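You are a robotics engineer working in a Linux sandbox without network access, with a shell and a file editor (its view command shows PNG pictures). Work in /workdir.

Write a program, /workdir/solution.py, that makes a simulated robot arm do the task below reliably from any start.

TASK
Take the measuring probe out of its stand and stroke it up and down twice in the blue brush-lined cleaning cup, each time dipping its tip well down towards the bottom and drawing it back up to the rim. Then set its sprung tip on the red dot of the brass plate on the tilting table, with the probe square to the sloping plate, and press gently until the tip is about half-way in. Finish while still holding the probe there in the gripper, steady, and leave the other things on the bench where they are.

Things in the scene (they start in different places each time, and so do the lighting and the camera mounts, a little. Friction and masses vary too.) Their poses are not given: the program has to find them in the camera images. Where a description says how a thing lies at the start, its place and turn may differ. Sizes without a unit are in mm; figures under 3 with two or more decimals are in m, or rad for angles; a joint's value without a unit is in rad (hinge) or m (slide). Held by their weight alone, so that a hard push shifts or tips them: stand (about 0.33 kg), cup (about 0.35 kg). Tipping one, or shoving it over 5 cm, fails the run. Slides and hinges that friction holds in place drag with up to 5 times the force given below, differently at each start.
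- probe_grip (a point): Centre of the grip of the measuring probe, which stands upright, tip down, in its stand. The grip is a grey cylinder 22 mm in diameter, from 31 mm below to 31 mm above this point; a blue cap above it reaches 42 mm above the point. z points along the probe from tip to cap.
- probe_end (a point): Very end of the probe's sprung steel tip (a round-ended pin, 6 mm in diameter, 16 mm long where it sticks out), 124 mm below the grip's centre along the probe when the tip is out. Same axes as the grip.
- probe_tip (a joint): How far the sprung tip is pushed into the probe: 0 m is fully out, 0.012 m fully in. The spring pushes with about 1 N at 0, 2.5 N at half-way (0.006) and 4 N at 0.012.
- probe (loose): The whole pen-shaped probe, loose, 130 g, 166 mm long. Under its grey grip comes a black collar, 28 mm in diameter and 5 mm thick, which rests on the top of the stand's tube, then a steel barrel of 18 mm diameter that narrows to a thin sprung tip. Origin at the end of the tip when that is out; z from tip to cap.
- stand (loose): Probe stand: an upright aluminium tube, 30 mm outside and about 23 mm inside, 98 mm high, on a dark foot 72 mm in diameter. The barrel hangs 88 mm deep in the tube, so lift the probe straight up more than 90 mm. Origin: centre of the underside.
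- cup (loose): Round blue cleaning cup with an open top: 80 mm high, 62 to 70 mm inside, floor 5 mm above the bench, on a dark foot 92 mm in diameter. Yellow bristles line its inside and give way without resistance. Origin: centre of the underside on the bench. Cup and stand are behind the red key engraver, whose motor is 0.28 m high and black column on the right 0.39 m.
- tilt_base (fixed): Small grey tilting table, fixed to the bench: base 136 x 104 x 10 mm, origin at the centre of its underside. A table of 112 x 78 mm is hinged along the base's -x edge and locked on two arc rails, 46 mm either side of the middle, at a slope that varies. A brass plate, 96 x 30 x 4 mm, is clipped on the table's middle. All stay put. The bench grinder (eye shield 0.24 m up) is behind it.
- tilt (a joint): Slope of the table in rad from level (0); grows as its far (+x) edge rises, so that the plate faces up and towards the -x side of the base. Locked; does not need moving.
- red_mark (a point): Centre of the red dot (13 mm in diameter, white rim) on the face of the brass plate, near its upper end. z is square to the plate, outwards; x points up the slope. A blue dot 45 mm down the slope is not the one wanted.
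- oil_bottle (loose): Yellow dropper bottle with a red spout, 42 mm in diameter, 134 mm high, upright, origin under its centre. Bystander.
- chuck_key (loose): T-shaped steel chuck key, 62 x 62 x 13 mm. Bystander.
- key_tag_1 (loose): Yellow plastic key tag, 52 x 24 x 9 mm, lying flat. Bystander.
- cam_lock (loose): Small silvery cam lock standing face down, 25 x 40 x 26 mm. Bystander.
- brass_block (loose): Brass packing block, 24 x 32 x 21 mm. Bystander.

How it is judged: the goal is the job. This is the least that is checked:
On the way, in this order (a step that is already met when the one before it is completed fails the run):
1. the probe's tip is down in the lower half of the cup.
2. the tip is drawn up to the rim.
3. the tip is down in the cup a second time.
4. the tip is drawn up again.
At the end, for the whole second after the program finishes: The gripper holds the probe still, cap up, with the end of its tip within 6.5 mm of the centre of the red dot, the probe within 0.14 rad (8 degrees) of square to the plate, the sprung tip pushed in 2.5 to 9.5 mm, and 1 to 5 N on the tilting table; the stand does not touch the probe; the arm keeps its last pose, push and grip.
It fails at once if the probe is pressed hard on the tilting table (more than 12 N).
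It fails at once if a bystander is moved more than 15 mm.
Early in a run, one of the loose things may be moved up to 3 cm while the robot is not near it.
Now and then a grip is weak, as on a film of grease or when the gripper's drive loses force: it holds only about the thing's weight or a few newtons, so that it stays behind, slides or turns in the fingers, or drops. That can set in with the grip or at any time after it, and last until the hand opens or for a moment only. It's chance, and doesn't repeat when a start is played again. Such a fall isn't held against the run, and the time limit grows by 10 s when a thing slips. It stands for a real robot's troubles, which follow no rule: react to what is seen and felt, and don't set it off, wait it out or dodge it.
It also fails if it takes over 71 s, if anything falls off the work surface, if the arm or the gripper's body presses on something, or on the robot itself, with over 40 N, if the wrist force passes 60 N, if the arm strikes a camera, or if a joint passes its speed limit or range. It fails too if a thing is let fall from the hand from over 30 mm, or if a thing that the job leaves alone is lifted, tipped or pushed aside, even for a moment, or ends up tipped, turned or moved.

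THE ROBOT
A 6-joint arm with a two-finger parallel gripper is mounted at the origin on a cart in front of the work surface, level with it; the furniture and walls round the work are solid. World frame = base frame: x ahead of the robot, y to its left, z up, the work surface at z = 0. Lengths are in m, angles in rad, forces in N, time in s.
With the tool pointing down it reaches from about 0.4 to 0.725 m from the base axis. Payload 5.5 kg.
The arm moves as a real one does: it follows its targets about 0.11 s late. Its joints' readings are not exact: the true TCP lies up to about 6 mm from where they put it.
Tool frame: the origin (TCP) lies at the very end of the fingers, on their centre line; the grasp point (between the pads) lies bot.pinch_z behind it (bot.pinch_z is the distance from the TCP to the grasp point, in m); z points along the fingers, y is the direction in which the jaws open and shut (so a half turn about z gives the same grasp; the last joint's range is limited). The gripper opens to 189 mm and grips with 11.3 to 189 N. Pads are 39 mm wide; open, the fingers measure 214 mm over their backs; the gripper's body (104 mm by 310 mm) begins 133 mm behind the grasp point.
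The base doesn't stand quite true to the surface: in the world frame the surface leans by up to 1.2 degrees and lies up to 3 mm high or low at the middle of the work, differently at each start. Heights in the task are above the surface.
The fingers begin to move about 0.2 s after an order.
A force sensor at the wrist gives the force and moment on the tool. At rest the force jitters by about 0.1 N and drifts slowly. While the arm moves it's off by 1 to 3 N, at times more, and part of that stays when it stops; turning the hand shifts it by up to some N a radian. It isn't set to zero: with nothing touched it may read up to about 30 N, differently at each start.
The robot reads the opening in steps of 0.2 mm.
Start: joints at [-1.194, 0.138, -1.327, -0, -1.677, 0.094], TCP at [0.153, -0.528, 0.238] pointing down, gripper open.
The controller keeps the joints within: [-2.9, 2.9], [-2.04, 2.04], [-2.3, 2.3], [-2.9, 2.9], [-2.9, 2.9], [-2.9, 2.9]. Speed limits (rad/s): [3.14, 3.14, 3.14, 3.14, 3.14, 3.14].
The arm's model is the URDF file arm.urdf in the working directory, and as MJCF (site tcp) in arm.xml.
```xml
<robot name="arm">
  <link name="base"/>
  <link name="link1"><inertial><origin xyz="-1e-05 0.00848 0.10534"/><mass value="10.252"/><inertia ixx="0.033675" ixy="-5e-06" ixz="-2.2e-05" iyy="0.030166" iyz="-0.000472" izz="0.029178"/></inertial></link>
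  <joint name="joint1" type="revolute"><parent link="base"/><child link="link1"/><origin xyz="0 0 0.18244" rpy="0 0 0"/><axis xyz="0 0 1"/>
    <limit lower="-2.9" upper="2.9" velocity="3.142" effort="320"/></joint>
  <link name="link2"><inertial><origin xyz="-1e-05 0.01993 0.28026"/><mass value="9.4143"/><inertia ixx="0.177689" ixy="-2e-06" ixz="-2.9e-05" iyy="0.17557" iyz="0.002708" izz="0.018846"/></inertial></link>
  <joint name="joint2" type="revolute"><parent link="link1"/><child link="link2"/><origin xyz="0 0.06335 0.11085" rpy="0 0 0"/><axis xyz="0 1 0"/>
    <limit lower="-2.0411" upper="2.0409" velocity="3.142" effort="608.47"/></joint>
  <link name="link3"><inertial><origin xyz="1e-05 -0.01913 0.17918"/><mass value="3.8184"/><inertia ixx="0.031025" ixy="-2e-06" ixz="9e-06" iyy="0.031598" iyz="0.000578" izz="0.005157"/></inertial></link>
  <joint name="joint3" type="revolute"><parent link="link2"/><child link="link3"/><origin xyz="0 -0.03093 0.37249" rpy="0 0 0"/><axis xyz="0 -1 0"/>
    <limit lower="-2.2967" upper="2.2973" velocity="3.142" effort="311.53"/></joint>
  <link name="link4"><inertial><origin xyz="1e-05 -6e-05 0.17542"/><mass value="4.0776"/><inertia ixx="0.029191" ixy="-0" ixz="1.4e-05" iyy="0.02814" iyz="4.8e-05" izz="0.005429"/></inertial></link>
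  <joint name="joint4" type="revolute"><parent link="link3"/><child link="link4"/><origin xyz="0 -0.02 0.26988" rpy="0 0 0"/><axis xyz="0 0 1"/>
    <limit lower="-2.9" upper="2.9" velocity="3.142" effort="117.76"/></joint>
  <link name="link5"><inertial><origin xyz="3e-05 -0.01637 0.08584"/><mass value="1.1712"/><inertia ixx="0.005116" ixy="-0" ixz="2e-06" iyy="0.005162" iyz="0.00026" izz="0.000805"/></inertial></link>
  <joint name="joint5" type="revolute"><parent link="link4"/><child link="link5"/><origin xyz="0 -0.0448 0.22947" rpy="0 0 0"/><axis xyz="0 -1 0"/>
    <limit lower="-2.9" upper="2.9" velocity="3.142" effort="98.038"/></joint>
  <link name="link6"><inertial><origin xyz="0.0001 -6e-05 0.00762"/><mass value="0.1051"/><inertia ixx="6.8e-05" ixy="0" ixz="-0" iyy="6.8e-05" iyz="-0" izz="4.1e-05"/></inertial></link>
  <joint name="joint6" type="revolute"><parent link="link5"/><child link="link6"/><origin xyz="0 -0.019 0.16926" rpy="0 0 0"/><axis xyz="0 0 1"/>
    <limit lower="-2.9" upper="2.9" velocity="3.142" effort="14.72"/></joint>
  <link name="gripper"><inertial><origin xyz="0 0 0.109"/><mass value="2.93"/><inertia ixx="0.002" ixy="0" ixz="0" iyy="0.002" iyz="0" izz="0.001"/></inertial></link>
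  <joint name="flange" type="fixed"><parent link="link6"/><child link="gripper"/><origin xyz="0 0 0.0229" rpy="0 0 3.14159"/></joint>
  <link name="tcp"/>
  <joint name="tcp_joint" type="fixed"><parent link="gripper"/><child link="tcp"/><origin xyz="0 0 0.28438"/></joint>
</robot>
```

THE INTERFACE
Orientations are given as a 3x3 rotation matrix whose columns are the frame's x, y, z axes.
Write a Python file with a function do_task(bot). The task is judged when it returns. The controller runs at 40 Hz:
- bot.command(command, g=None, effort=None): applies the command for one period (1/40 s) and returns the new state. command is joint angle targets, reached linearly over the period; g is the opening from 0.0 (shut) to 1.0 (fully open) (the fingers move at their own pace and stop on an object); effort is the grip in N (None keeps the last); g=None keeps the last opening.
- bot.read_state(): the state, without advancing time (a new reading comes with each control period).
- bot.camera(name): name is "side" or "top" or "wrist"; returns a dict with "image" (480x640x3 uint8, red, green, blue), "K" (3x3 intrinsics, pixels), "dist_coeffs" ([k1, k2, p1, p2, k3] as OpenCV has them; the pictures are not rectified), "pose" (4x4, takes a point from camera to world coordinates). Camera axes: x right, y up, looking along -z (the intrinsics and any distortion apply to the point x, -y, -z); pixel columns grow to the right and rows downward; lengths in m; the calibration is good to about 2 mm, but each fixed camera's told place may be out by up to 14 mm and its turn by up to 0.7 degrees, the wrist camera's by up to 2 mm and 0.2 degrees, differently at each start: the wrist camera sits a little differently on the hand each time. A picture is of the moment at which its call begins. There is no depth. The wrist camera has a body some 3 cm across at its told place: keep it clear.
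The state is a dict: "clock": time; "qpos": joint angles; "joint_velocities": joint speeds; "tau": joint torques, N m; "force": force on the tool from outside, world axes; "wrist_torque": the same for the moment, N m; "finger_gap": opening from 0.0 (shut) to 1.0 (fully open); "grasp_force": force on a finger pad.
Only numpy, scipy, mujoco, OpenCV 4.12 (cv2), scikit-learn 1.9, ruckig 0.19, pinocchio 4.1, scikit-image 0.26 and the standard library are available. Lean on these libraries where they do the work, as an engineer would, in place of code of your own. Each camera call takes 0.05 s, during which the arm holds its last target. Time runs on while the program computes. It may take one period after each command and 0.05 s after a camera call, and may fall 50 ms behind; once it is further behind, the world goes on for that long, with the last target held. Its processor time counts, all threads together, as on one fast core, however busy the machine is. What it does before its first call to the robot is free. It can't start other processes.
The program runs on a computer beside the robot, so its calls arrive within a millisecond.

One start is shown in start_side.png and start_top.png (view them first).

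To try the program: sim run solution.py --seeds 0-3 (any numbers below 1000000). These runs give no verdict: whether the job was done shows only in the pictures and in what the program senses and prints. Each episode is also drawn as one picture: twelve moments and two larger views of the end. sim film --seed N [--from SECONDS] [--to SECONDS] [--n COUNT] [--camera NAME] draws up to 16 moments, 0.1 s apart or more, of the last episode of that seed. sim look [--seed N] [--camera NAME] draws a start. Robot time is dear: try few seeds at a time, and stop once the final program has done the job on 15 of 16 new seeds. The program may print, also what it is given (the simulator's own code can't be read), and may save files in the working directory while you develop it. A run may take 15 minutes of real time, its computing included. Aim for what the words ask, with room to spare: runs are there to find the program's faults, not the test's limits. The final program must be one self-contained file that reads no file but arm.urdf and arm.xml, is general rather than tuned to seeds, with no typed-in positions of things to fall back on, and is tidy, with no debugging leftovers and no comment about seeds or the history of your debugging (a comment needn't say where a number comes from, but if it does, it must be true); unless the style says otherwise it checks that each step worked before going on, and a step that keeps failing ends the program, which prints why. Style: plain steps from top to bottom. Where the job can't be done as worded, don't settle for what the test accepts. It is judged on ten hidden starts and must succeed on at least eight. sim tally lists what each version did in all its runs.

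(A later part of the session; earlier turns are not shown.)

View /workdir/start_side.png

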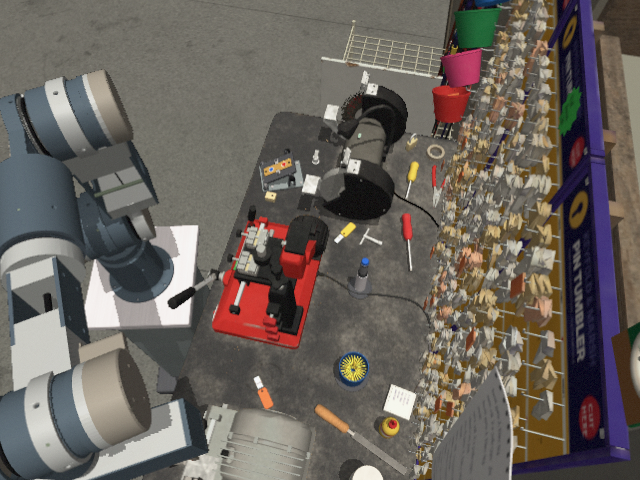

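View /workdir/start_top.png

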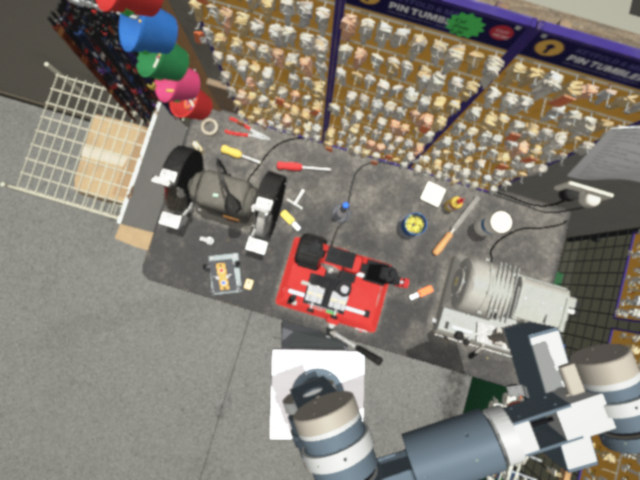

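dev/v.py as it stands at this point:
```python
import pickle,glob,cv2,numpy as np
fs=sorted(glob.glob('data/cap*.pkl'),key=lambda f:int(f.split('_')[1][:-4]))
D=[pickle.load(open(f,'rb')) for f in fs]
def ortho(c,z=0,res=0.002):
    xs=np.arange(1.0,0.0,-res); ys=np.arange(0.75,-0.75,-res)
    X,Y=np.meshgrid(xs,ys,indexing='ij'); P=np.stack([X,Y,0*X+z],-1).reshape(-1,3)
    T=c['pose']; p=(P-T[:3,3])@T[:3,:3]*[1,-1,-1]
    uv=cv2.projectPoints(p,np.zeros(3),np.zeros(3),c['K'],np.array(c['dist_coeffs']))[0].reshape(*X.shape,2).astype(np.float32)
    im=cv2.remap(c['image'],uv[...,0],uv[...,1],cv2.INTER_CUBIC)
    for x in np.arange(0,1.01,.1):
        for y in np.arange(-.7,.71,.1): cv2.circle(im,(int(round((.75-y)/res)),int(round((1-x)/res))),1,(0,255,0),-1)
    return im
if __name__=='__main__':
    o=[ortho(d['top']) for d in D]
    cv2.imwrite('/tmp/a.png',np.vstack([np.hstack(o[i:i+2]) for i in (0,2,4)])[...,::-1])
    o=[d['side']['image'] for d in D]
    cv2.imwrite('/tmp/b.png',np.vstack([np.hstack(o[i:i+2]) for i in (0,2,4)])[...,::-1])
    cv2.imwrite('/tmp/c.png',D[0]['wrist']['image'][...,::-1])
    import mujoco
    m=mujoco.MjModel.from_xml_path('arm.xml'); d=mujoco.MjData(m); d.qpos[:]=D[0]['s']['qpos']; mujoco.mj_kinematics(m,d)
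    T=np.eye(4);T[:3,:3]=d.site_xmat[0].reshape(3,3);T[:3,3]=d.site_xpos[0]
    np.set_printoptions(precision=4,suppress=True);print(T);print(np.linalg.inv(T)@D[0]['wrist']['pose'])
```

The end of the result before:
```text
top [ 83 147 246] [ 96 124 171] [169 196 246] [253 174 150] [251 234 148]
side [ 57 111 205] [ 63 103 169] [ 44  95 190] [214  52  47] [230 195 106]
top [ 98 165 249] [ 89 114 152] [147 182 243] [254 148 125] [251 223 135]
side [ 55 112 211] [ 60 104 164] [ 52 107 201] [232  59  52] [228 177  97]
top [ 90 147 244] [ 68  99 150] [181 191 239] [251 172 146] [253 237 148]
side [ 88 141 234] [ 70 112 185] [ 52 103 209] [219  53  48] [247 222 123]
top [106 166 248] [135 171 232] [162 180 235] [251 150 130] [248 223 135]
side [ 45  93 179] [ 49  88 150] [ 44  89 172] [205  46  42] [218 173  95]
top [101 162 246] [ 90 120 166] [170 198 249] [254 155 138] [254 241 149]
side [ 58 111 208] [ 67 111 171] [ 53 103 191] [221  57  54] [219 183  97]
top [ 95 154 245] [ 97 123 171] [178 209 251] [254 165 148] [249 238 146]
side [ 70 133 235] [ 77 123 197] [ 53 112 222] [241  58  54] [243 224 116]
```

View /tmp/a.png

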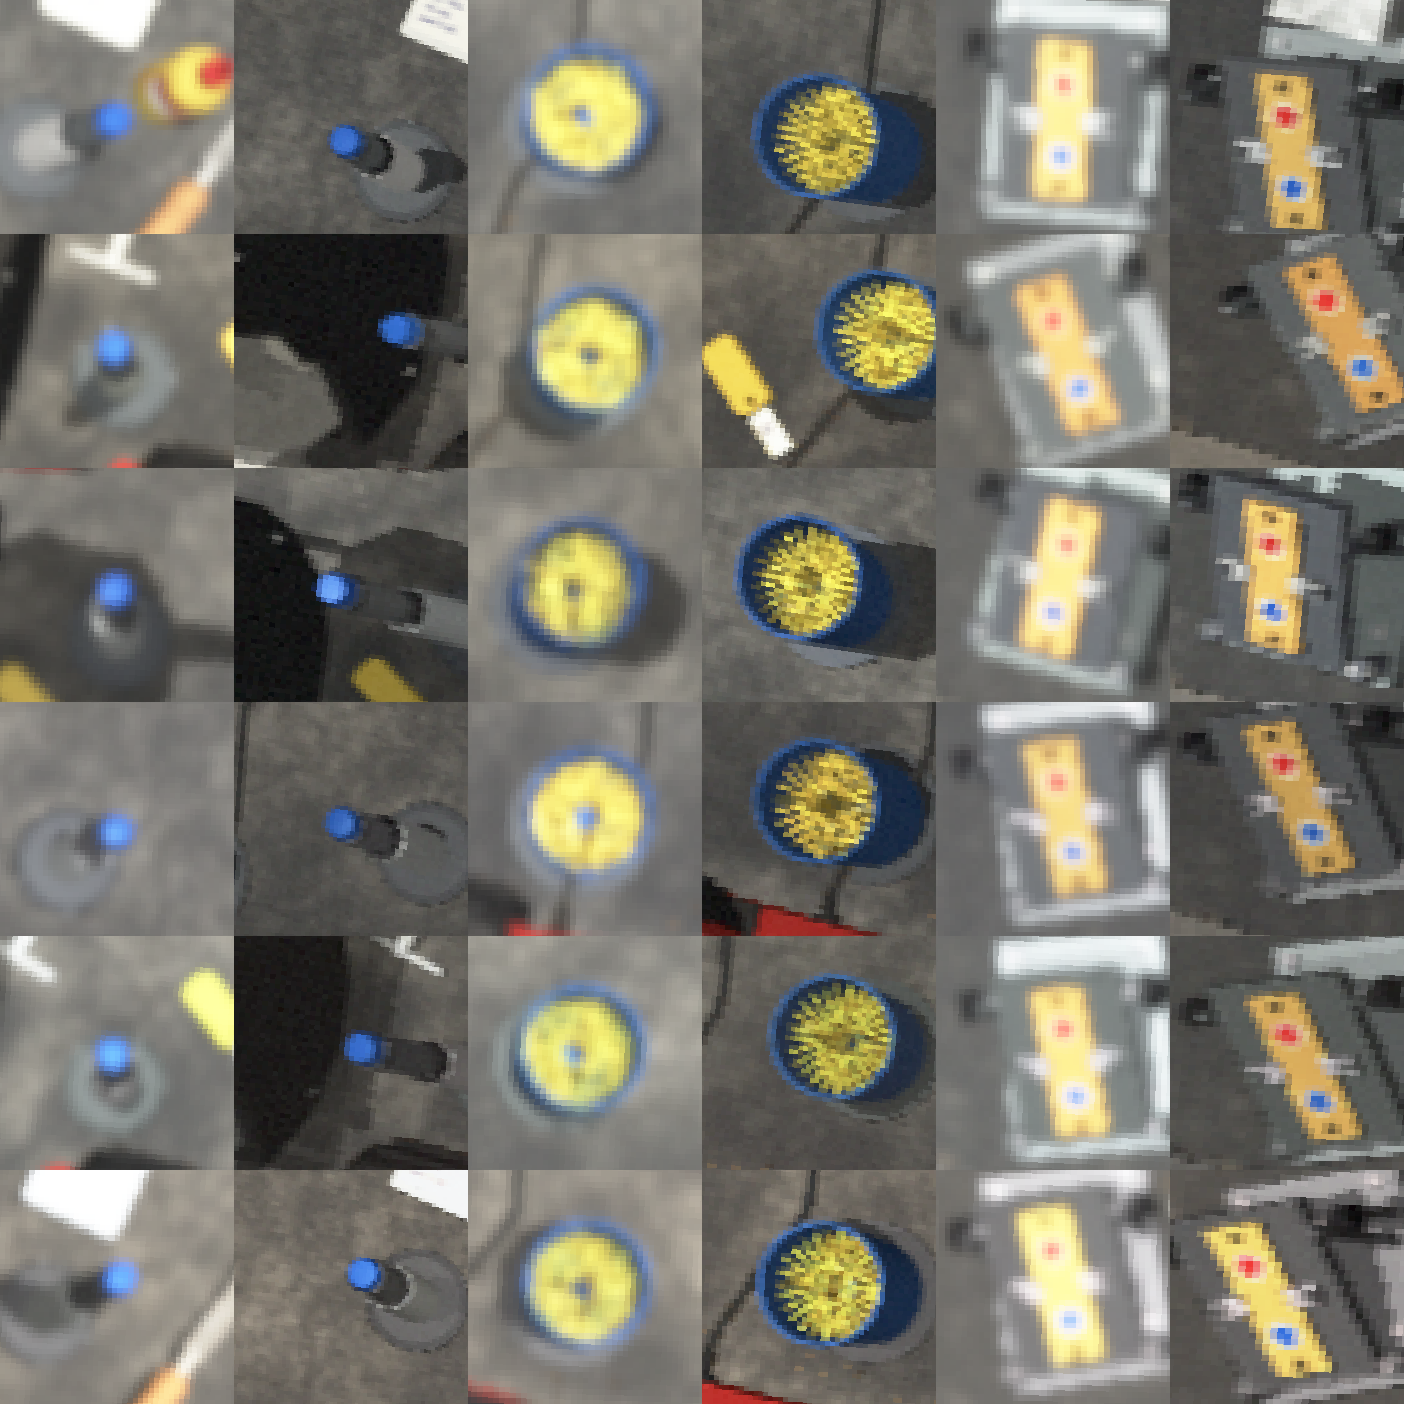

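```bash
cd /workdir; cat > dev/lib.py <<'E'
import cv2
import mujoco
import numpy as np
from scipy.optimize import least_squares
from scipy.spatial.transform import Rotation as Rot

cv2.setNumThreads(1)
DT = 1 / 40
UP = np.array([0.0, 0.0, 1.0])
MODEL = mujoco.MjModel.from_xml_path("arm.xml")
DATA = mujoco.MjData(MODEL)

def unit(v):
    return v / np.linalg.norm(v)

def fk(q):
    DATA.qpos[:] = q
    mujoco.mj_kinematics(MODEL, DATA)
    return DATA.site_xpos[0].copy(), DATA.site_xmat[0].reshape(3, 3).copy()

def ik(p, R, q):
    q = np.array(q)
    J = np.zeros((6, 6))
    for _ in range(40):
        p0, R0 = fk(q)
        err = np.r_[p - p0, cv2.Rodrigues(R @ R0.T)[0].ravel()]
        if np.linalg.norm(err) < 2e-5:
            return q
        mujoco.mj_comPos(MODEL, DATA)
        mujoco.mj_jacSite(MODEL, DATA, J[:3], J[3:], 0)
        dq = J.T @ np.linalg.solve(J @ J.T + 1e-6 * np.eye(6), err)
        q += dq * min(1.0, 0.3 / np.abs(dq).max())
    raise RuntimeError(f"unreachable {p}")

def frame(z, x):
    z = unit(z); y = unit(np.cross(z, x))
    return np.column_stack([np.cross(y, z), y, z])

def project(cam, pts):
    T = cam["pose"]
    p = (np.reshape(pts, (-1, 3)) - T[:3, 3]) @ T[:3, :3] * [1, -1, -1]
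    xy = p[:, :2] / p[:, 2:]
    r2 = (xy ** 2).sum(1, keepdims=True)
    k1, k2, _, _, k3 = cam["dist_coeffs"]
    xy = xy * (1 + r2 * (k1 + r2 * (k2 + r2 * k3)))
    return xy * np.diag(cam["K"])[:2] + cam["K"][:2, 2]

GRID=0.003
GX, GY = np.meshgrid(np.arange(0.2, 0.8, GRID), np.arange(-0.6, 0.6, GRID), indexing="ij")
def plan_view(cam, z):
    uv = project(cam, np.stack([GX, GY, np.full_like(GX, z)], -1)).reshape(*GX.shape, 2).astype(np.float32)
    return cv2.split(cv2.remap(cam["image"], uv[..., 0], uv[..., 1], cv2.INTER_LINEAR).astype(np.float32))
def ring(r0, r1):
    n = int(r1 / GRID); d = GRID * np.hypot(*np.mgrid[-n:n + 1, -n:n + 1])
    return ((d >= r0) & (d <= r1)).astype(np.uint8)
def mean_in(a, r0, r1):
    k = ring(r0, r1).astype(np.float32)
    return cv2.filter2D(a, -1, k / k.sum())
def cap_score(cam):
    r, g, b = plan_view(cam, 0.172)
    blue = np.clip(np.minimum(b - r, 3*(g - r)), 0, None)
    return mean_in(blue, 0, .007) - 2*mean_in(blue, .02, .03)
def cup_score(cam):
    r, g, b = plan_view(cam, 0.08)
    return np.minimum(mean_in(np.minimum(r, g) - b, .006, .024), 4 * mean_in(np.clip(b - r, 0, None), .031, .04))
def plate_score(cam):
    r, g, b = plan_view(cam, 0.05)
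    red = mean_in(r - g, 0, .004) - mean_in(r - g, .009, .014)
    blue = mean_in(b - r, 0, .004) - mean_in(b - r, .009, .014)
    brass = mean_in(np.minimum(r,g) - b, .009, .014)
    blue = np.minimum(blue, 3*brass)
    return np.minimum(np.minimum(2*red, 3*brass), cv2.dilate(blue, ring(.033, .055)))
def coarse(score, top, side):
    a=score(top); b=cv2.dilate(score(side), ring(0, .04))
    s = np.minimum(a, b) + .1*a
    s[np.hypot(GX,GY)>0.78]=0
    i = np.unravel_index(s.argmax(), s.shape)
    s2=s.copy(); s2[np.hypot(GX-GX[i],GY-GY[i])<.04]=0
    return np.array([GX[i],GY[i]]), s[i], s2.max()
def bench_axis(top):
    r,g,b=plan_view(top,0.04)
    m=cv2.morphologyEx(((r>1.8*g)&(r>1.8*b)&(r>90)).astype(np.uint8),cv2.MORPH_CLOSE,ring(0,.01))
    c=max(cv2.findContours(m,cv2.RETR_EXTERNAL,cv2.CHAIN_APPROX_NONE)[0],key=lambda c:cv2.contourArea(cv2.convexHull(c)))
    box=cv2.boxPoints(cv2.minAreaRect(c))[:,::-1]*GRID+[GX[0,0],GY[0,0]]
    e=min(box[1]-box[0],box[2]-box[1],key=np.linalg.norm)
    return unit(e*np.sign(e@box.mean(0))),box
E
cat > dev/t1.py <<'E'
import sys,time; sys.path.insert(0,'dev')
from v import D
from lib import *
np.set_printoptions(precision=3,suppress=True)
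for d in D:
    t=time.time()
    for s in (cap_score,cup_score,plate_score): print(coarse(s,d['top'],d['side']))
    a,b=bench_axis(d['top']);print(np.degrees(np.arctan2(a[1],a[0])),b.ravel(),time.time()-t)
E
python dev/t1.py
```

```text
(array([ 0.599, -0.348]), np.float32(153.42792), np.float32(31.463497))
(array([ 0.614, -0.093]), np.float32(109.08707), np.float32(20.19434))
(array([0.44 , 0.294]), np.float32(109.69), np.float32(51.784996))
-15.572536965915338 [ 0.458 -0.249  0.215 -0.181  0.31   0.16   0.553  0.093] 0.07493162155151367
(array([0.593, 0.102]), np.float32(151.93794), np.float32(25.4327))
(array([ 0.62 , -0.105]), np.float32(91.3), np.float32(16.022642))
(array([0.419, 0.351]), np.float32(109.37), np.float32(53.76501))
-15.1011092139515 [ 0.442 -0.232  0.202 -0.167  0.294  0.174  0.534  0.11 ] 0.06778168678283691
(array([0.677, 0.051]), np.float32(144.51173), np.float32(37.113964))
(array([ 0.677, -0.195]), np.float32(114.78616), np.float32(23.328302))
(array([0.443, 0.36 ]), np.float32(91.28999), np.float32(49.215004))
-14.931410329685875 [ 0.466 -0.246  0.222 -0.181  0.313  0.164  0.558  0.099] 0.06865668296813965
(array([ 0.593, -0.234]), np.float32(138.03445), np.float32(25.509525))
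(array([ 0.581, -0.063]), np.float32(95.654976), np.float32(23.88868))
(array([0.443, 0.357]), np.float32(116.520004), np.float32(48.405))
-14.931417675288374 [ 0.452 -0.262  0.211 -0.197  0.302  0.144  0.543  0.08 ] 0.0708012580871582
(array([0.59 , 0.054]), np.float32(147.89935), np.float32(28.72619))
(array([ 0.575, -0.174]), np.float32(101.75426), np.float32(21.426414))
(array([0.425, 0.384]), np.float32(124.43499), np.float32(40.325005))
-15.945396314572925 [ 0.437 -0.243  0.199 -0.175  0.296  0.165  0.534  0.096] 0.06599974632263184
(array([ 0.605, -0.363]), np.float32(153.04492), np.float32(25.183016))
(array([ 0.56 , -0.123]), np.float32(106.81702), np.float32(17.766039))
(array([0.482, 0.39 ]), np.float32(115.145004), np.float32(39.624996))
-15.461212964923442 [ 0.451 -0.25   0.21  -0.183  0.304  0.157  0.545  0.09 ] 0.06246328353881836
```

```bash
cd /workdir; cat >> dev/lib.py <<'E'

class Arm:
    def __init__(s, bot):
        s.bot=bot; s.state=bot.read_state(); s.q=np.array(s.state["qpos"]); s.log=[]
    def step(s,q=None,g=None,effort=None):
        if q is not None: s.q=q
        s.state=s.bot.command(s.q,g,effort); s.log.append(dict(s.state,cmd=s.q.copy()))
    def wait(s,t,**k):
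        for _ in range(round(t/DT)): s.step(**k)
    def line(s,p,R=None,v=0.3,T=None):
        p0,R0=fk(s.q); R=R0 if R is None else R
        w=Rot.from_matrix(R@R0.T).as_rotvec(); p=np.array(p,float)
        T=T or max(0.5,1.875*np.linalg.norm(p-p0)/v,1.875*np.linalg.norm(w)/1.2)
        n=int(T/DT)
        for i in range(1,n+1):
            u=i/n;u=u**3*(10-15*u+6*u*u)
            s.step(ik(p0+u*(p-p0),Rot.from_rotvec(u*w).as_matrix()@R0,s.q))
E
cat > dev/survey_body.py <<'E'
import pickle
def do_task(bot):
    top,side=bot.camera('top'),bot.camera('side')
    cap,cup,pl=[coarse(s,top,side)[0] for s in (cap_score,cup_score,plate_score)]
    n=np.r_[bench_axis(top)[0],0]; t=np.cross(UP,n)
    a=Arm(bot); S=[]
    def shot(name):
        a.wait(.35); S.append((name,bot.camera('wrist'),a.state))
    R=frame(-UP,n)
    p,_=fk(a.q); a.line([p[0],p[1],.45])
    a.line([.42,-.36,.45],R); shot('a')
    a.line([.52,-.2,.45]); shot('b')
    a.line([.55,-.08,.45]); shot('c')
    a.line([.55,.06,.45]); shot('d')
    Ro=frame(-UP+.7*n,n)
    a.line([.6,.0,.48],Ro); shot('w1')
    a.line([.57,-.1,.48],Ro); shot('w2')
    a.line([.54,-.2,.48],Ro); shot('w3')
    a.line([.5,-.3,.48],Ro); shot('w4')
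    a.line([.55,.0,.48],Ro)
    a.line([.42,.3,.45],R); shot('e')
    Rp=frame(-UP+.4*np.array([1,0,0]),np.array([1.,0,0]))
    c=np.r_[pl,.05]
    a.line(c-.25*Rp[:,2],Rp); shot('p0')
    a.line(c-.2*Rp[:,2]+.08*Rp[:,1]); shot('p1')
    a.line(c-.2*Rp[:,2]-.08*Rp[:,1]); shot('p2')
    pickle.dump((S,a.log,top,side),open('data/survey.pkl','wb'))
E
cat dev/lib.py dev/survey_body.py > dev/survey.py; sim run dev/survey.py --seeds 0; ls pics
python -c "
import pickle,cv2,numpy as np
S=pickle.load(open('data/survey.pkl','rb'))[0]
o=[s[1]['image'] for s in S]
cv2.imwrite('/tmp/a.png',np.vstack([np.hstack(o[i:i+3]) for i in (0,3,6,9)])[...,::-1])"
```

View /tmp/a.png

```text
seed 0: ran (21.75 s)
  peaks (forces smoothed over 0.04 s; joint_speed as a share of its limit): {'wrist_N': 4.2, 'joint_speed': 0.57}
seed 0 drawn, picture: /workdir/pics/film_7_0.png
1 run
film_7_0.png
```

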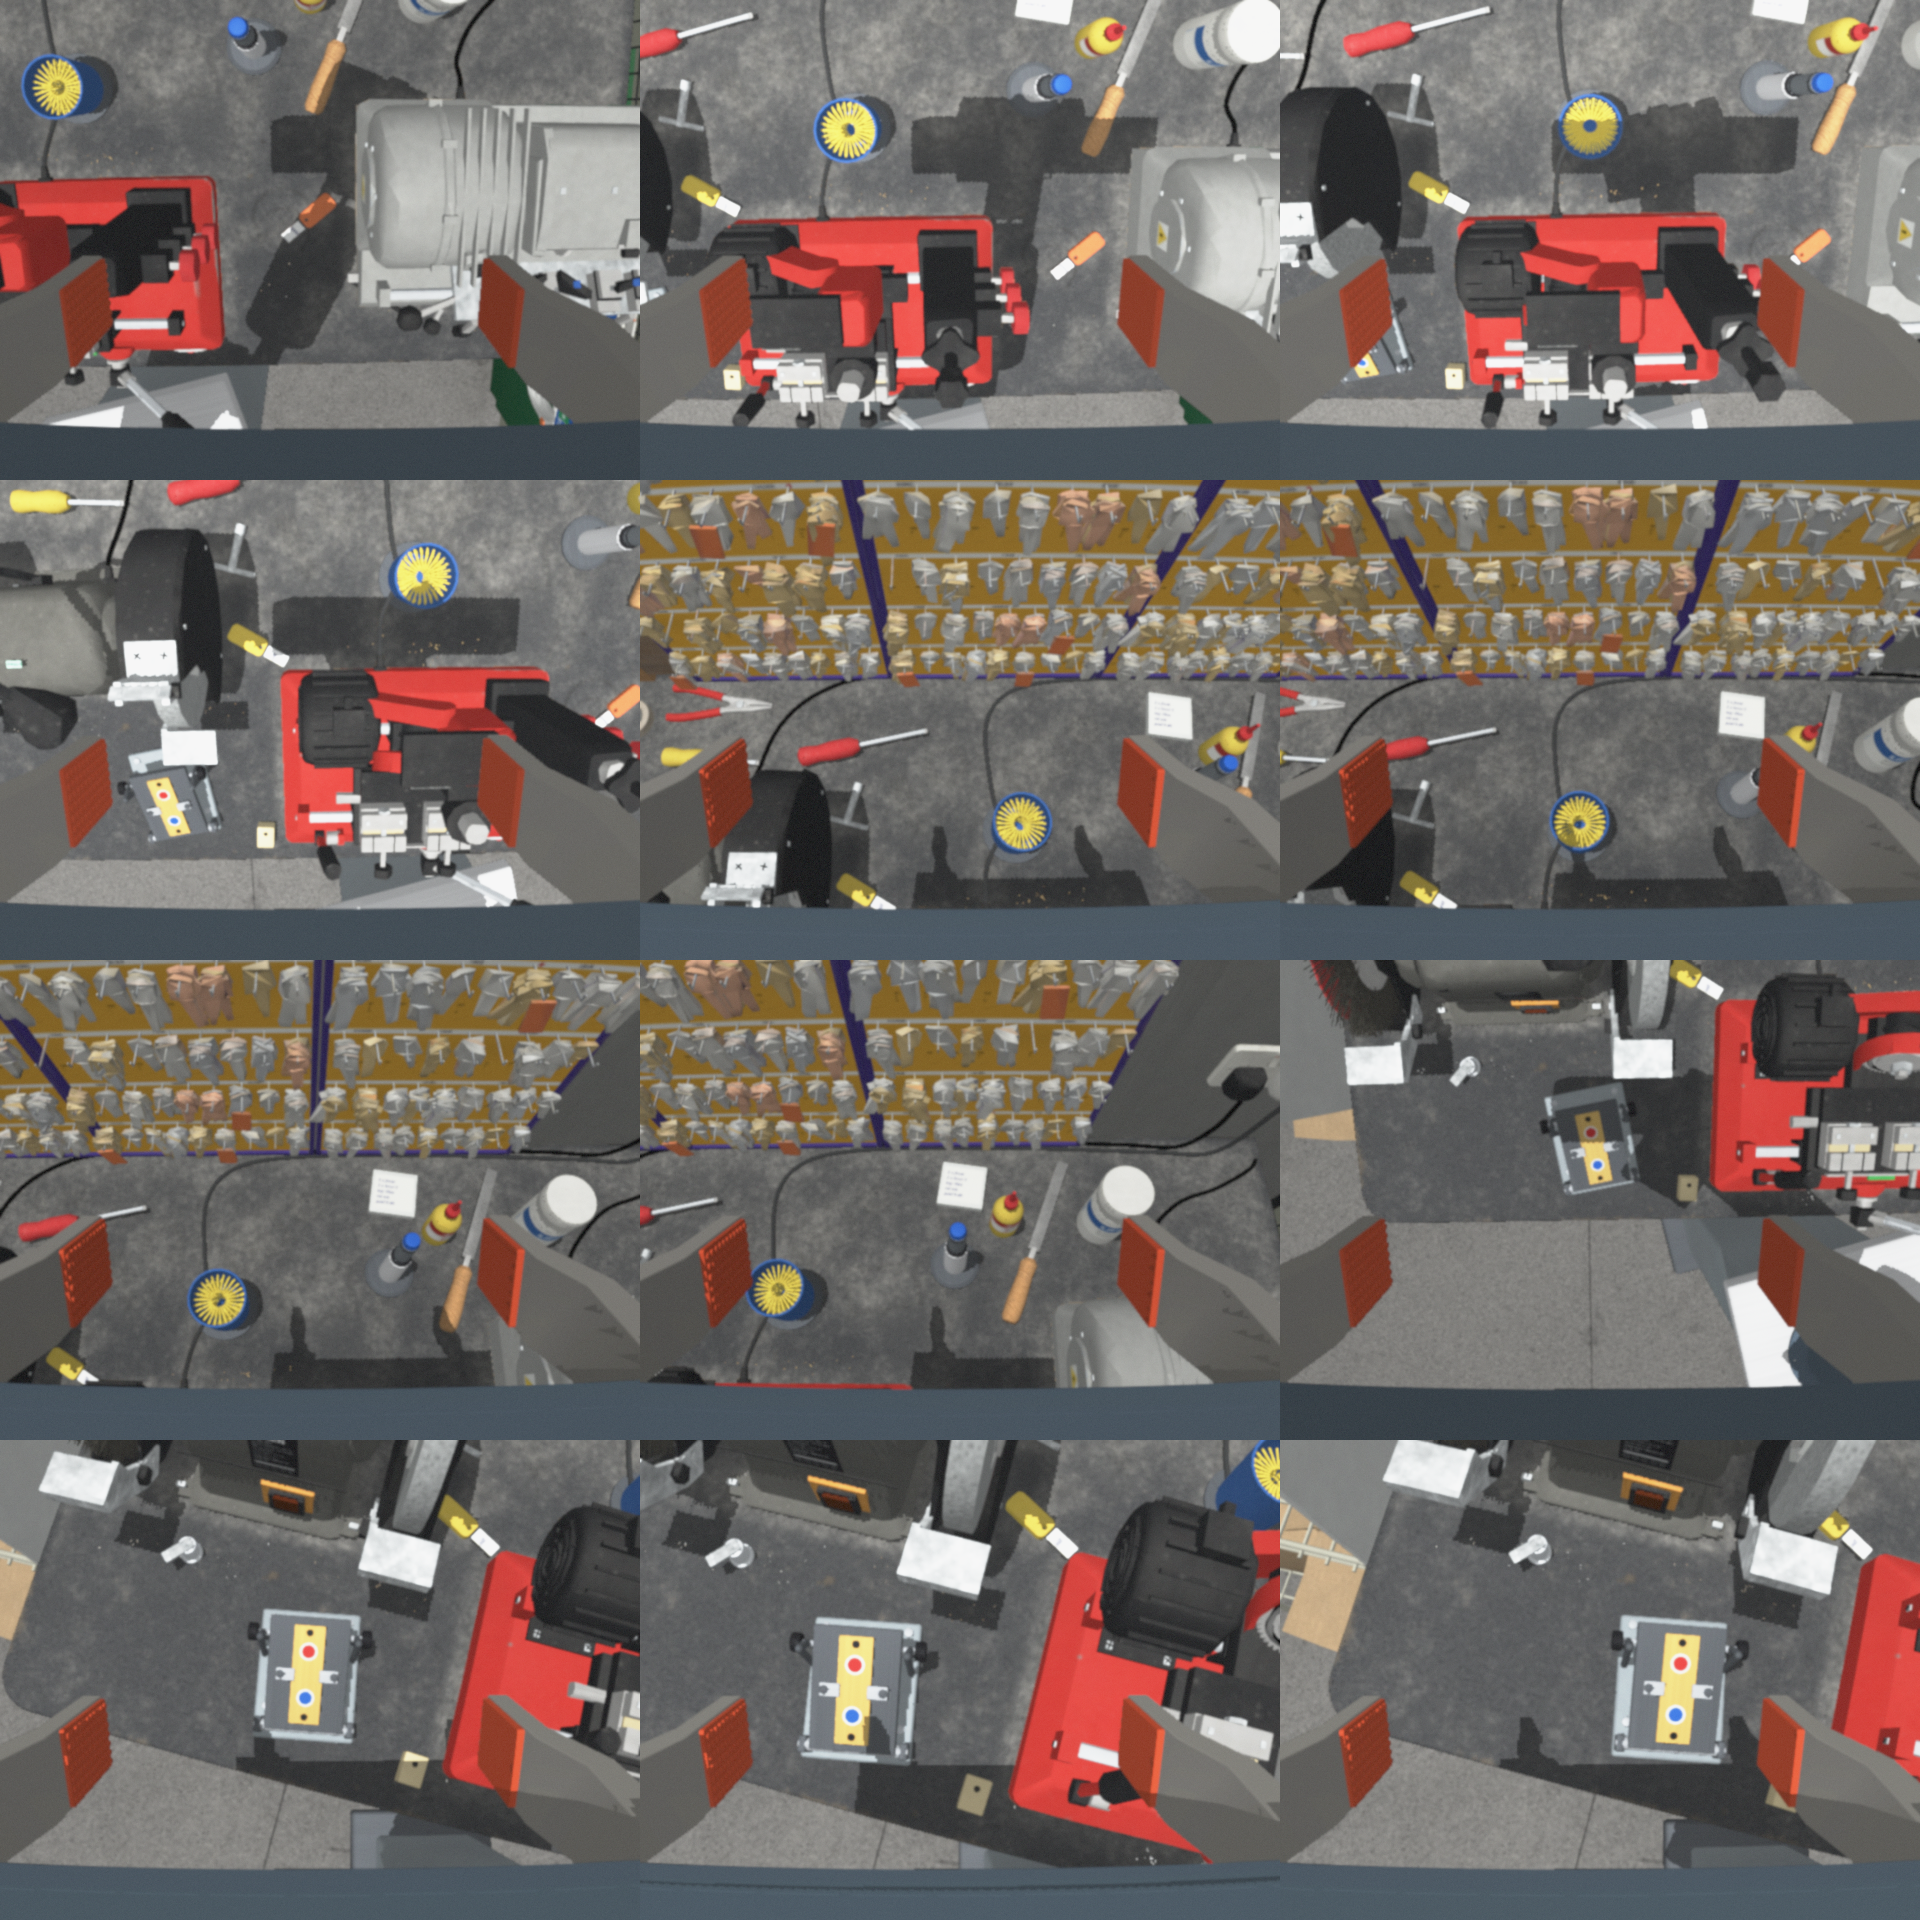

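```bash
cd /workdir; cat > dev/st.py <<'E'
import pickle,cv2,numpy as np
S={s[0]:s[1] for s in pickle.load(open('data/survey.pkl','rb'))[0]}
F=np.diag([1,-1,-1,1.])
def cloud(a,b):
    a,b=S[a],S[b]; Ta,Tb=a['pose']@F,b['pose']@F
    M=np.linalg.inv(Tb)@Ta
    if M[0,3]>0: a,b,Ta,Tb=b,a,Tb,Ta; M=np.linalg.inv(M)
    K=a['K'];d=np.array(a['dist_coeffs'])
    R1,R2,P1,P2,Q,_,_=cv2.stereoRectify(K,d,K,d,(640,480),M[:3,:3].copy(),M[:3,3].copy(),alpha=-1)
    ims=[]
    for c,R,P in((a,R1,P1),(b,R2,P2)):
        im=c['image'].copy(); im[425:]=0; im[250:,:115]=0; im[250:,475:]=0
        m=cv2.initUndistortRectifyMap(K,d,R,P,(640,480),cv2.CV_32FC1); ims.append(cv2.copyMakeBorder(cv2.remap(im,*m,cv2.INTER_LINEAR),0,0,256,0,0))
    D=cv2.StereoSGBM_create(0,256,5,200,1600,1,0,15,150,1,cv2.STEREO_SGBM_MODE_HH).compute(*ims)[:,256:].astype(np.float32)/16
    P=cv2.reprojectImageTo3D(D,Q); im=ims[0][:,256:]; ok=(D>40)&(im.min(2)>0)
    return P[ok]@R1@Ta[:3,:3].T+Ta[:3,3],im[ok]
c,s=np.cos(np.radians(-15.3)),np.sin(np.radians(-15.3))
out=[]
for prs in ([('w1','w2'),('w2','w3'),('w3','w4')],[('b','c'),('c','d'),('p1','p2')]):
    P,C=map(np.vstack,zip(*[cloud(*p) for p in prs]))
    n=P@[c,s,0];t=P@[-s,c,0];z=P[:,2]
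    A=np.full((700,800,3),255,np.uint8); k=(n>.2)&(n<1)&(z>-.05)&(z<.64)&(t>-.4)&(t<.3)
    A[((.65-z[k])*1000).astype(int),((n[k]-.2)*999).astype(int)]=C[k]
    for v in range(0,800,100): A[:,v]=(0,200,0); cv2.putText(A,'%.1f'%(.2+v/1000),(v,12),0,.5,(0,0,0))
    for v in range(50,700,100): A[v]=(0,200,0); cv2.putText(A,'%.1f'%(.65-v/1000),(0,v),0,.5,(0,0,0))
    B=np.zeros((700,1100),np.float32); k=(n>.25)&(n<.95)&(z<.5)&(t>-.45)&(t<.64)
    np.maximum.at(B,(((.95-n[k])*1000).astype(int),((.65-t[k])*999).astype(int)),z[k])
    B=cv2.applyColorMap((np.clip(cv2.dilate(B,np.ones((2,2)))/.42,0,1)*255).astype(np.uint8),cv2.COLORMAP_TURBO)[...,::-1].copy()
    for v in range(50,1100,100): B[:,v]=255; cv2.putText(B,'%.1f'%(.65-v/1000),(v,12),0,.5,(255,255,255))
    for v in range(50,700,100): B[v]=255; cv2.putText(B,'%.1f'%(.95-v/1000),(0,v),0,.5,(255,255,255))
    out.append(np.hstack([A,B]))
cv2.imwrite('/tmp/a.png',np.vstack(out)[...,::-1])
E
python dev/st.py
```

View /tmp/a.png

View /workdir/pics/film_7_0.png

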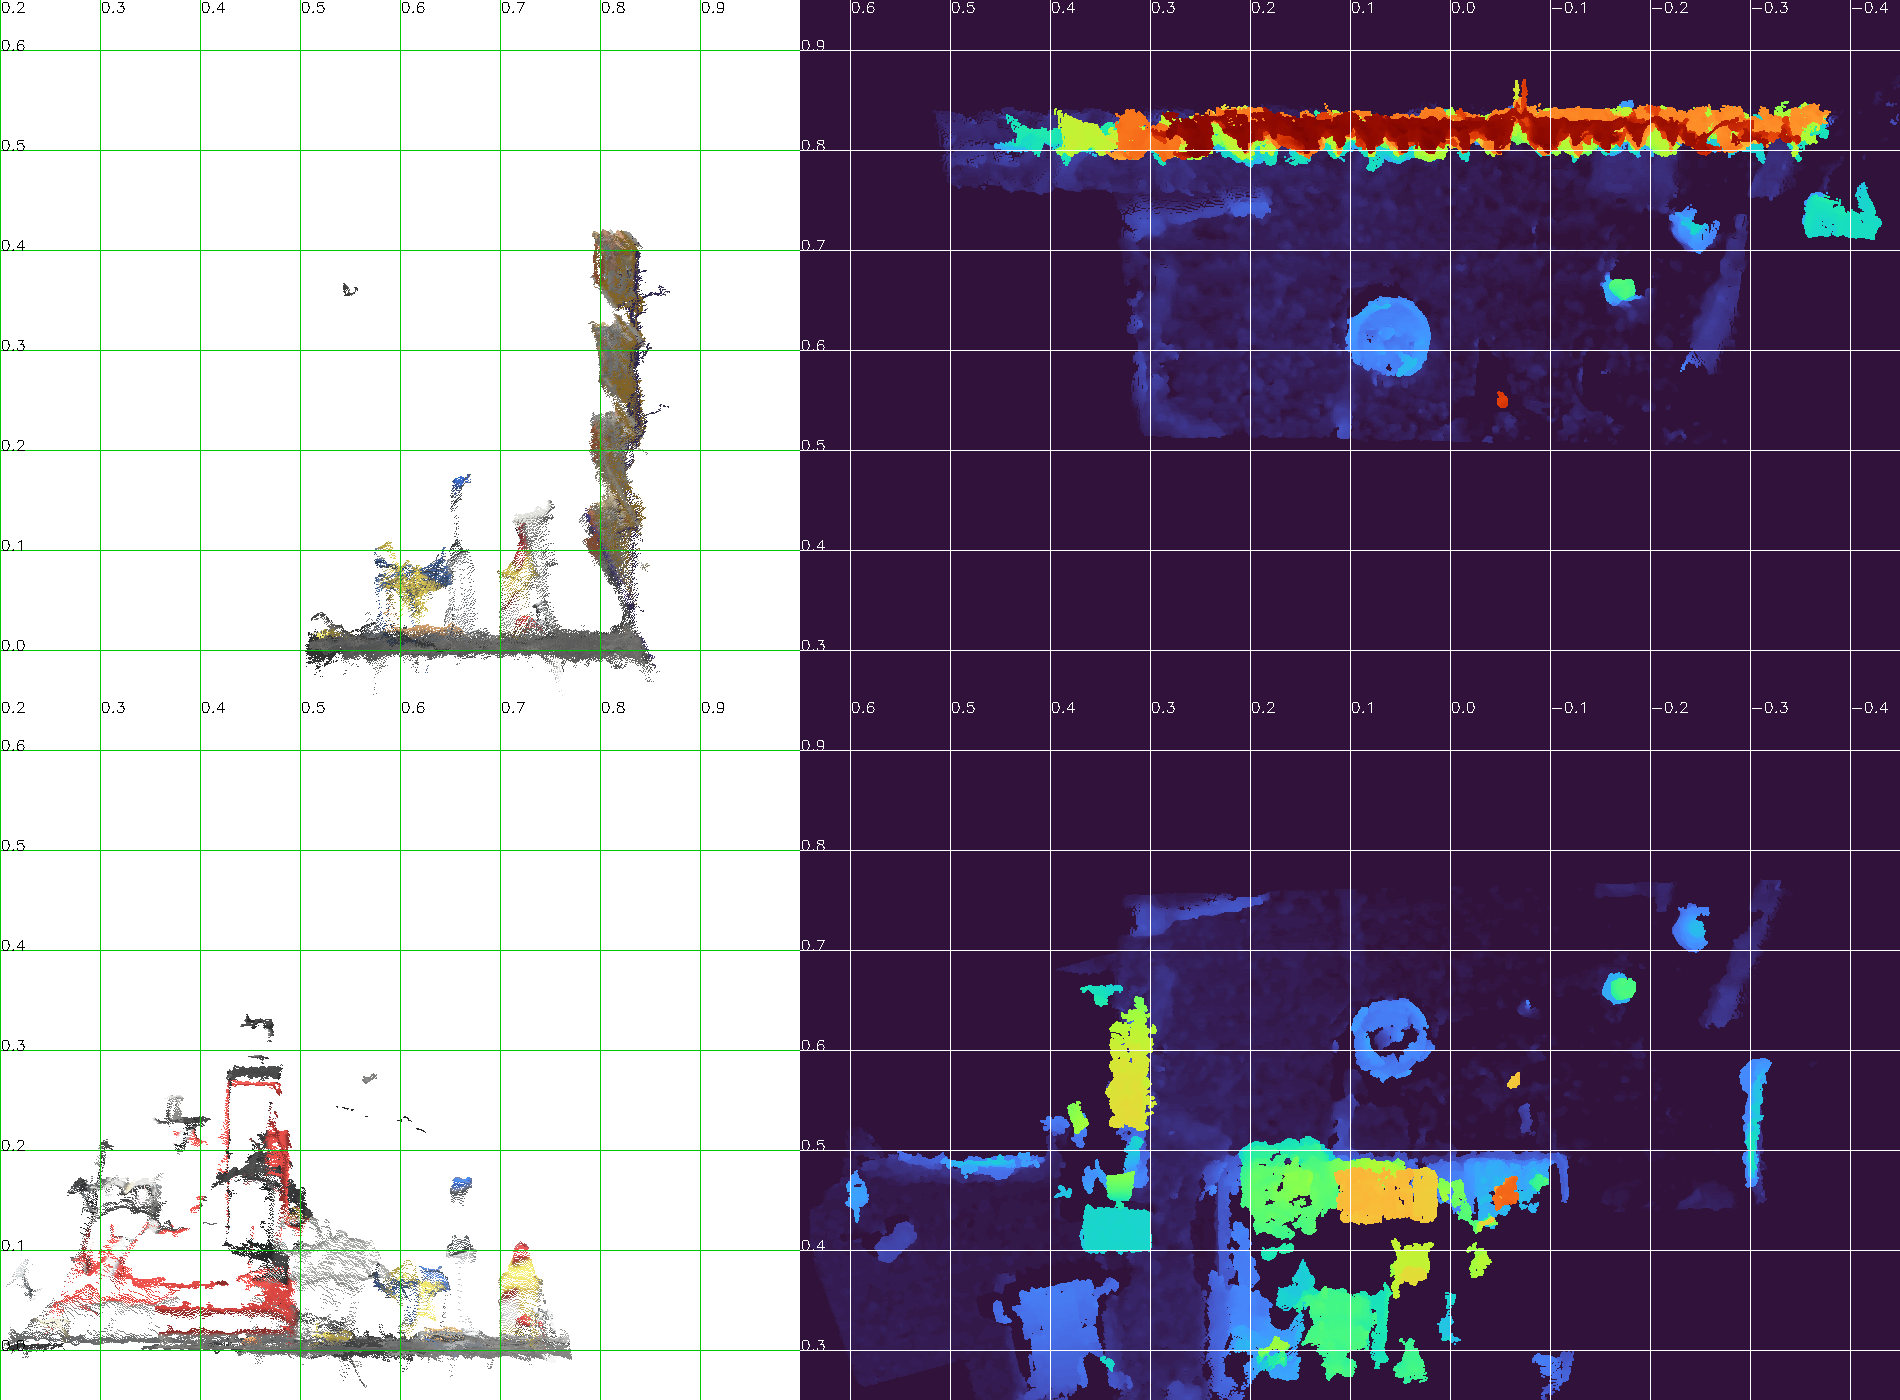

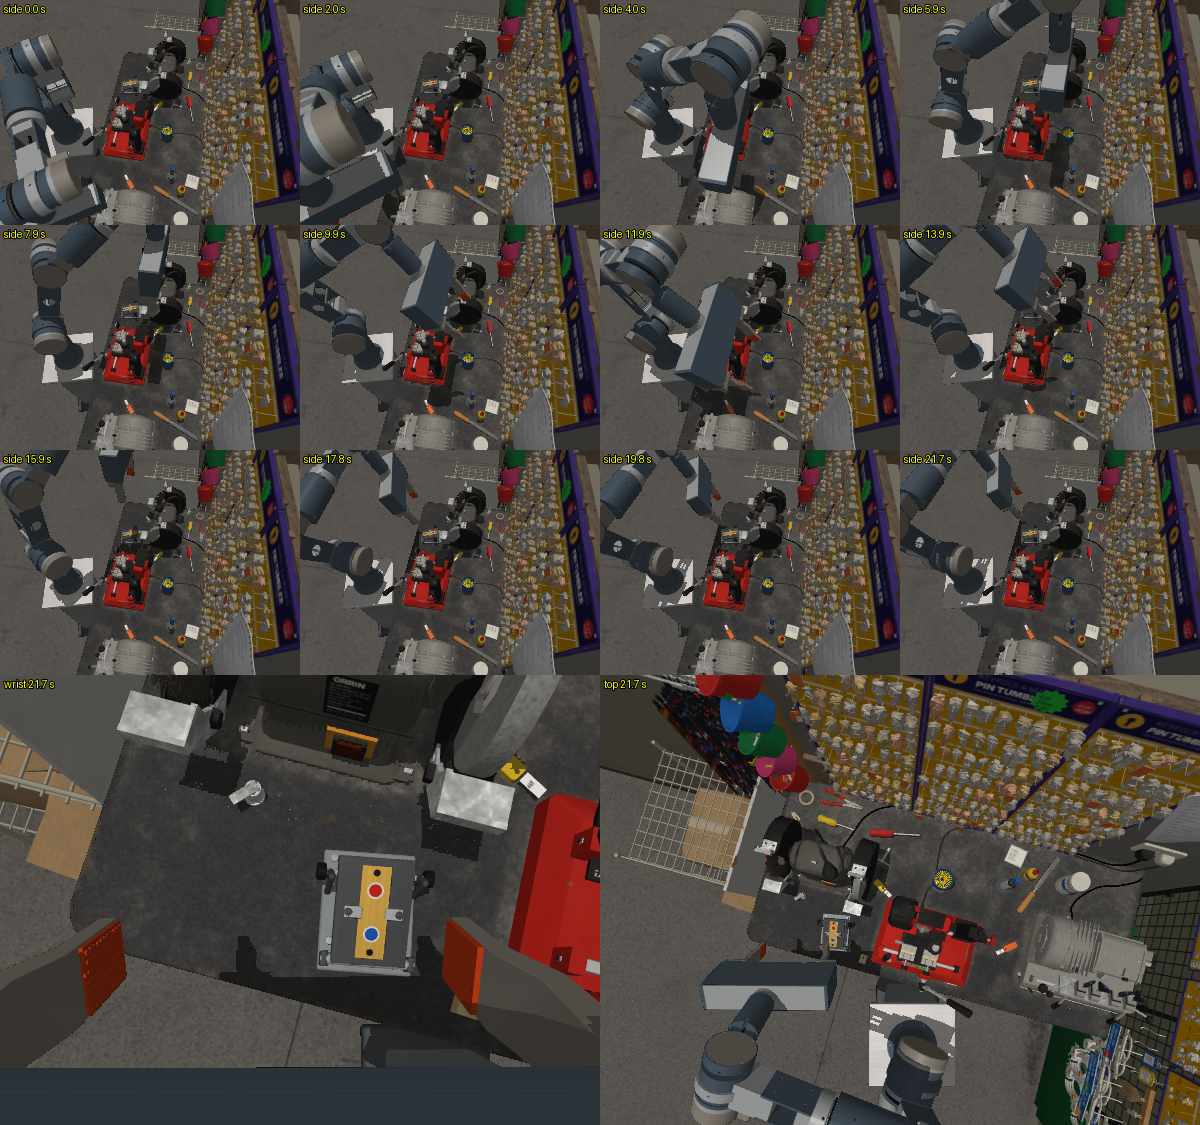

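```bash
cd /workdir; cat >> dev/lib.py <<'E'

def ray(cam, uv):
    x, y = cv2.undistortPoints(np.array([[uv]], float), cam["K"], np.asarray(cam["dist_coeffs"], float))[0, 0]
    return cam["pose"][:3, 3], unit(cam["pose"][:3, :3] @ [x, -y, -1])
def triangulate(rays):
    M = [np.eye(3) - np.outer(d, d) for _, d in rays]
    p = np.linalg.solve(sum(M), sum(m @ o for m, (o, _) in zip(M, rays)))
    return p, max(np.linalg.norm(m @ (p - o)) for m, (o, _) in zip(M, rays))
def mask(cam, c):
    r,g,b=cv2.split(cv2.GaussianBlur(cam["image"].astype(np.float32),(0,0),.7)+5)
    return {'blue':(b>1.7*r)&(b>1.25*g),'red':(r>1.9*g)&(r>1.9*b),'yellow':(g>1.5*b)&(r>1.5*b)&(g>.75*r)}[c].astype(np.uint8)
def blob(cam,c,P,dia,close=0):
    m=mask(cam,c); px=cam['K'][0,0]/np.linalg.norm(cam['pose'][:3,3]-P)
    if close: m=cv2.morphologyEx(m,cv2.MORPH_CLOSE,np.ones((7,7)))
    best=[]
    for k in cv2.findContours(m,cv2.RETR_EXTERNAL,cv2.CHAIN_APPROX_NONE)[0]:
        M=cv2.moments(cv2.convexHull(k))
        if M['m00']<5: continue
        d=np.sqrt(M['m00']*4/np.pi)/px; uv=np.array([M['m10'],M['m01']])/M['m00']
        e=np.linalg.norm(uv-project(cam,P)[0])/px
        if .6<d/dia<1.5 and e<.04: best.append((e,uv,d))
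    return min(best,key=lambda x:x[0])[1:] if best else None
E
cat > dev/t2.py <<'E'
import sys,pickle,itertools; sys.path.insert(0,'dev')
from lib import *
np.set_printoptions(precision=1,suppress=True)
S,log,top,side=pickle.load(open('data/survey.pkl','rb')); S={s[0]:s[1] for s in S}
for c,P,dia,vs,cl in (('blue',[.599,-.348,.17],.022,'a b c w3 w4',0),('yellow',[.614,-.093,.075],.06,'a b c d w1 w2 w3',1),('red',[.44,.294,.06],.012,'d e p0 p1 p2',0),('blue',[.4,.294,.04],.012,'d e p0 p1 p2',0)):
    B={v:blob(S[v],c,np.array(P),dia,cl) for v in vs.split()}; print(c,{v:b and round(b[1]*1e3,1) for v,b in B.items()})
    for a,b in itertools.combinations([v for v in B if B[v]],2):
        p,e=triangulate([ray(S[v],B[v][0]) for v in (a,b)]); print('  ',a,b,p*1e3,round(e*1e3,2))
import matplotlib; matplotlib.use('Agg'); import matplotlib.pyplot as plt
t=[l['clock'] for l in log]; f,ax=plt.subplots(3,figsize=(16,10))
ax[0].plot(t,[l['force']-log[0]['force'] for l in log]); ax[1].plot(t,[l['joint_velocities'] for l in log]); ax[2].plot(t,[fk(l['qpos'])[0]-fk(l['cmd'])[0] for l in log]);ax[2].set_ylim(-.003,.003)
plt.savefig('/tmp/a.png')
E
python dev/t2.py
```

```text
blue {'a': np.float64(21.4), 'b': np.float64(21.2), 'c': np.float64(22.5), 'w3': np.float64(20.2), 'w4': np.float64(19.8)}
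   a b [ 592.7 -343.9  166.4] 0.26
   a c [ 592.5 -343.8  166.3] 0.43
   a w3 [ 593.5 -343.6  162.1] 0.13
   a w4 [ 593.9 -343.4  163. ] 0.47
   b c [ 592.3 -343.7  166.2] 0.17
   b w3 [ 592.6 -343.4  165.3] 0.58
   b w4 [ 592.4 -342.8  169.8] 0.22
   c w3 [ 592.1 -342.2  168.8] 0.37
   c w4 [ 592.4 -342.5  169.1] 0.16
   w3 w4 [ 592.9 -342.7  166.3] 0.46
yellow {'a': np.float64(66.1), 'b': np.float64(64.5), 'c': np.float64(62.2), 'd': np.float64(64.1), 'w1': np.float64(62.6), 'w2': np.float64(63.0), 'w3': np.float64(62.9)}
   a b [ 607.5 -106.2   73.5] 0.08
   a c [ 608.4 -104.4   69.3] 0.24
   a d [ 608.  -103.6   68.1] 0.47
   a w1 [ 606.9 -103.4   67.4] 1.6
   a w2 [ 606.8 -103.6   67.7] 1.68
   a w3 [ 607.3 -103.9   68.1] 1.09
   b c [ 607.9 -104.3   63.9] 0.51
   b d [ 607.4 -104.2   64.2] 0.04
   b w1 [ 606.7 -103.9   61.7] 0.79
   b w2 [ 607.  -103.4   58.5] 0.59
   b w3 [ 607.5 -103.3   61. ] 0.24
   c d [ 607.9 -104.4   63.4] 0.55
   c w1 [ 607.4 -104.8   54.4] 0.87
   c w2 [ 607.9 -104.    49.2] 0.16
   c w3 [ 608.  -103.7   60.7] 0.72
   d w1 [ 606.8 -105.8   54.4] 0.45
   d w2 [ 606.7 -104.3   61.2] 0.82
   d w3 [ 607.1 -103.9   65. ] 0.35
   w1 w2 [ 605.6 -103.6   64.8] 0.04
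   w1 w3 [ 606.  -103.6   66. ] 0.6
   w2 w3 [ 605.8 -103.8   67.1] 0.64
red {'d': None, 'e': np.float64(8.0), 'p0': np.float64(8.9), 'p1': np.float64(9.7), 'p2': np.float64(9.5)}
   e p0 [423.5 289.   61.6] 1.32
   e p1 [423.7 289.4  57.2] 1.31
   e p2 [423.6 289.5  65.5] 0.85
   p0 p1 [423.8 287.7  59.4] 0.14
   p0 p2 [423.9 287.7  58.9] 0.14
   p1 p2 [424.  287.8  59.4] 0.0
blue {'d': None, 'e': np.float64(8.0), 'p0': np.float64(9.8), 'p1': np.float64(10.4), 'p2': np.float64(10.2)}
   e p0 [380.3 292.4  53.3] 1.32
   e p1 [380.  292.7  47. ] 1.46
   e p2 [380.7 293.   57.2] 0.7
   p0 p1 [380.6 291.2  48.5] 0.08
   p0 p2 [380.6 291.1  48.9] 0.07
   p1 p2 [380.7 291.1  48.9] 0.02
Traceback (most recent call last):
  File "/workdir/dev/t2.py", line 9, in <module>
    import matplotlib; matplotlib.use('Agg'); import matplotlib.pyplot as plt
    ^^^^^^^^^^^^^^^^^
ModuleNotFoundError: No module named 'matplotlib'
```

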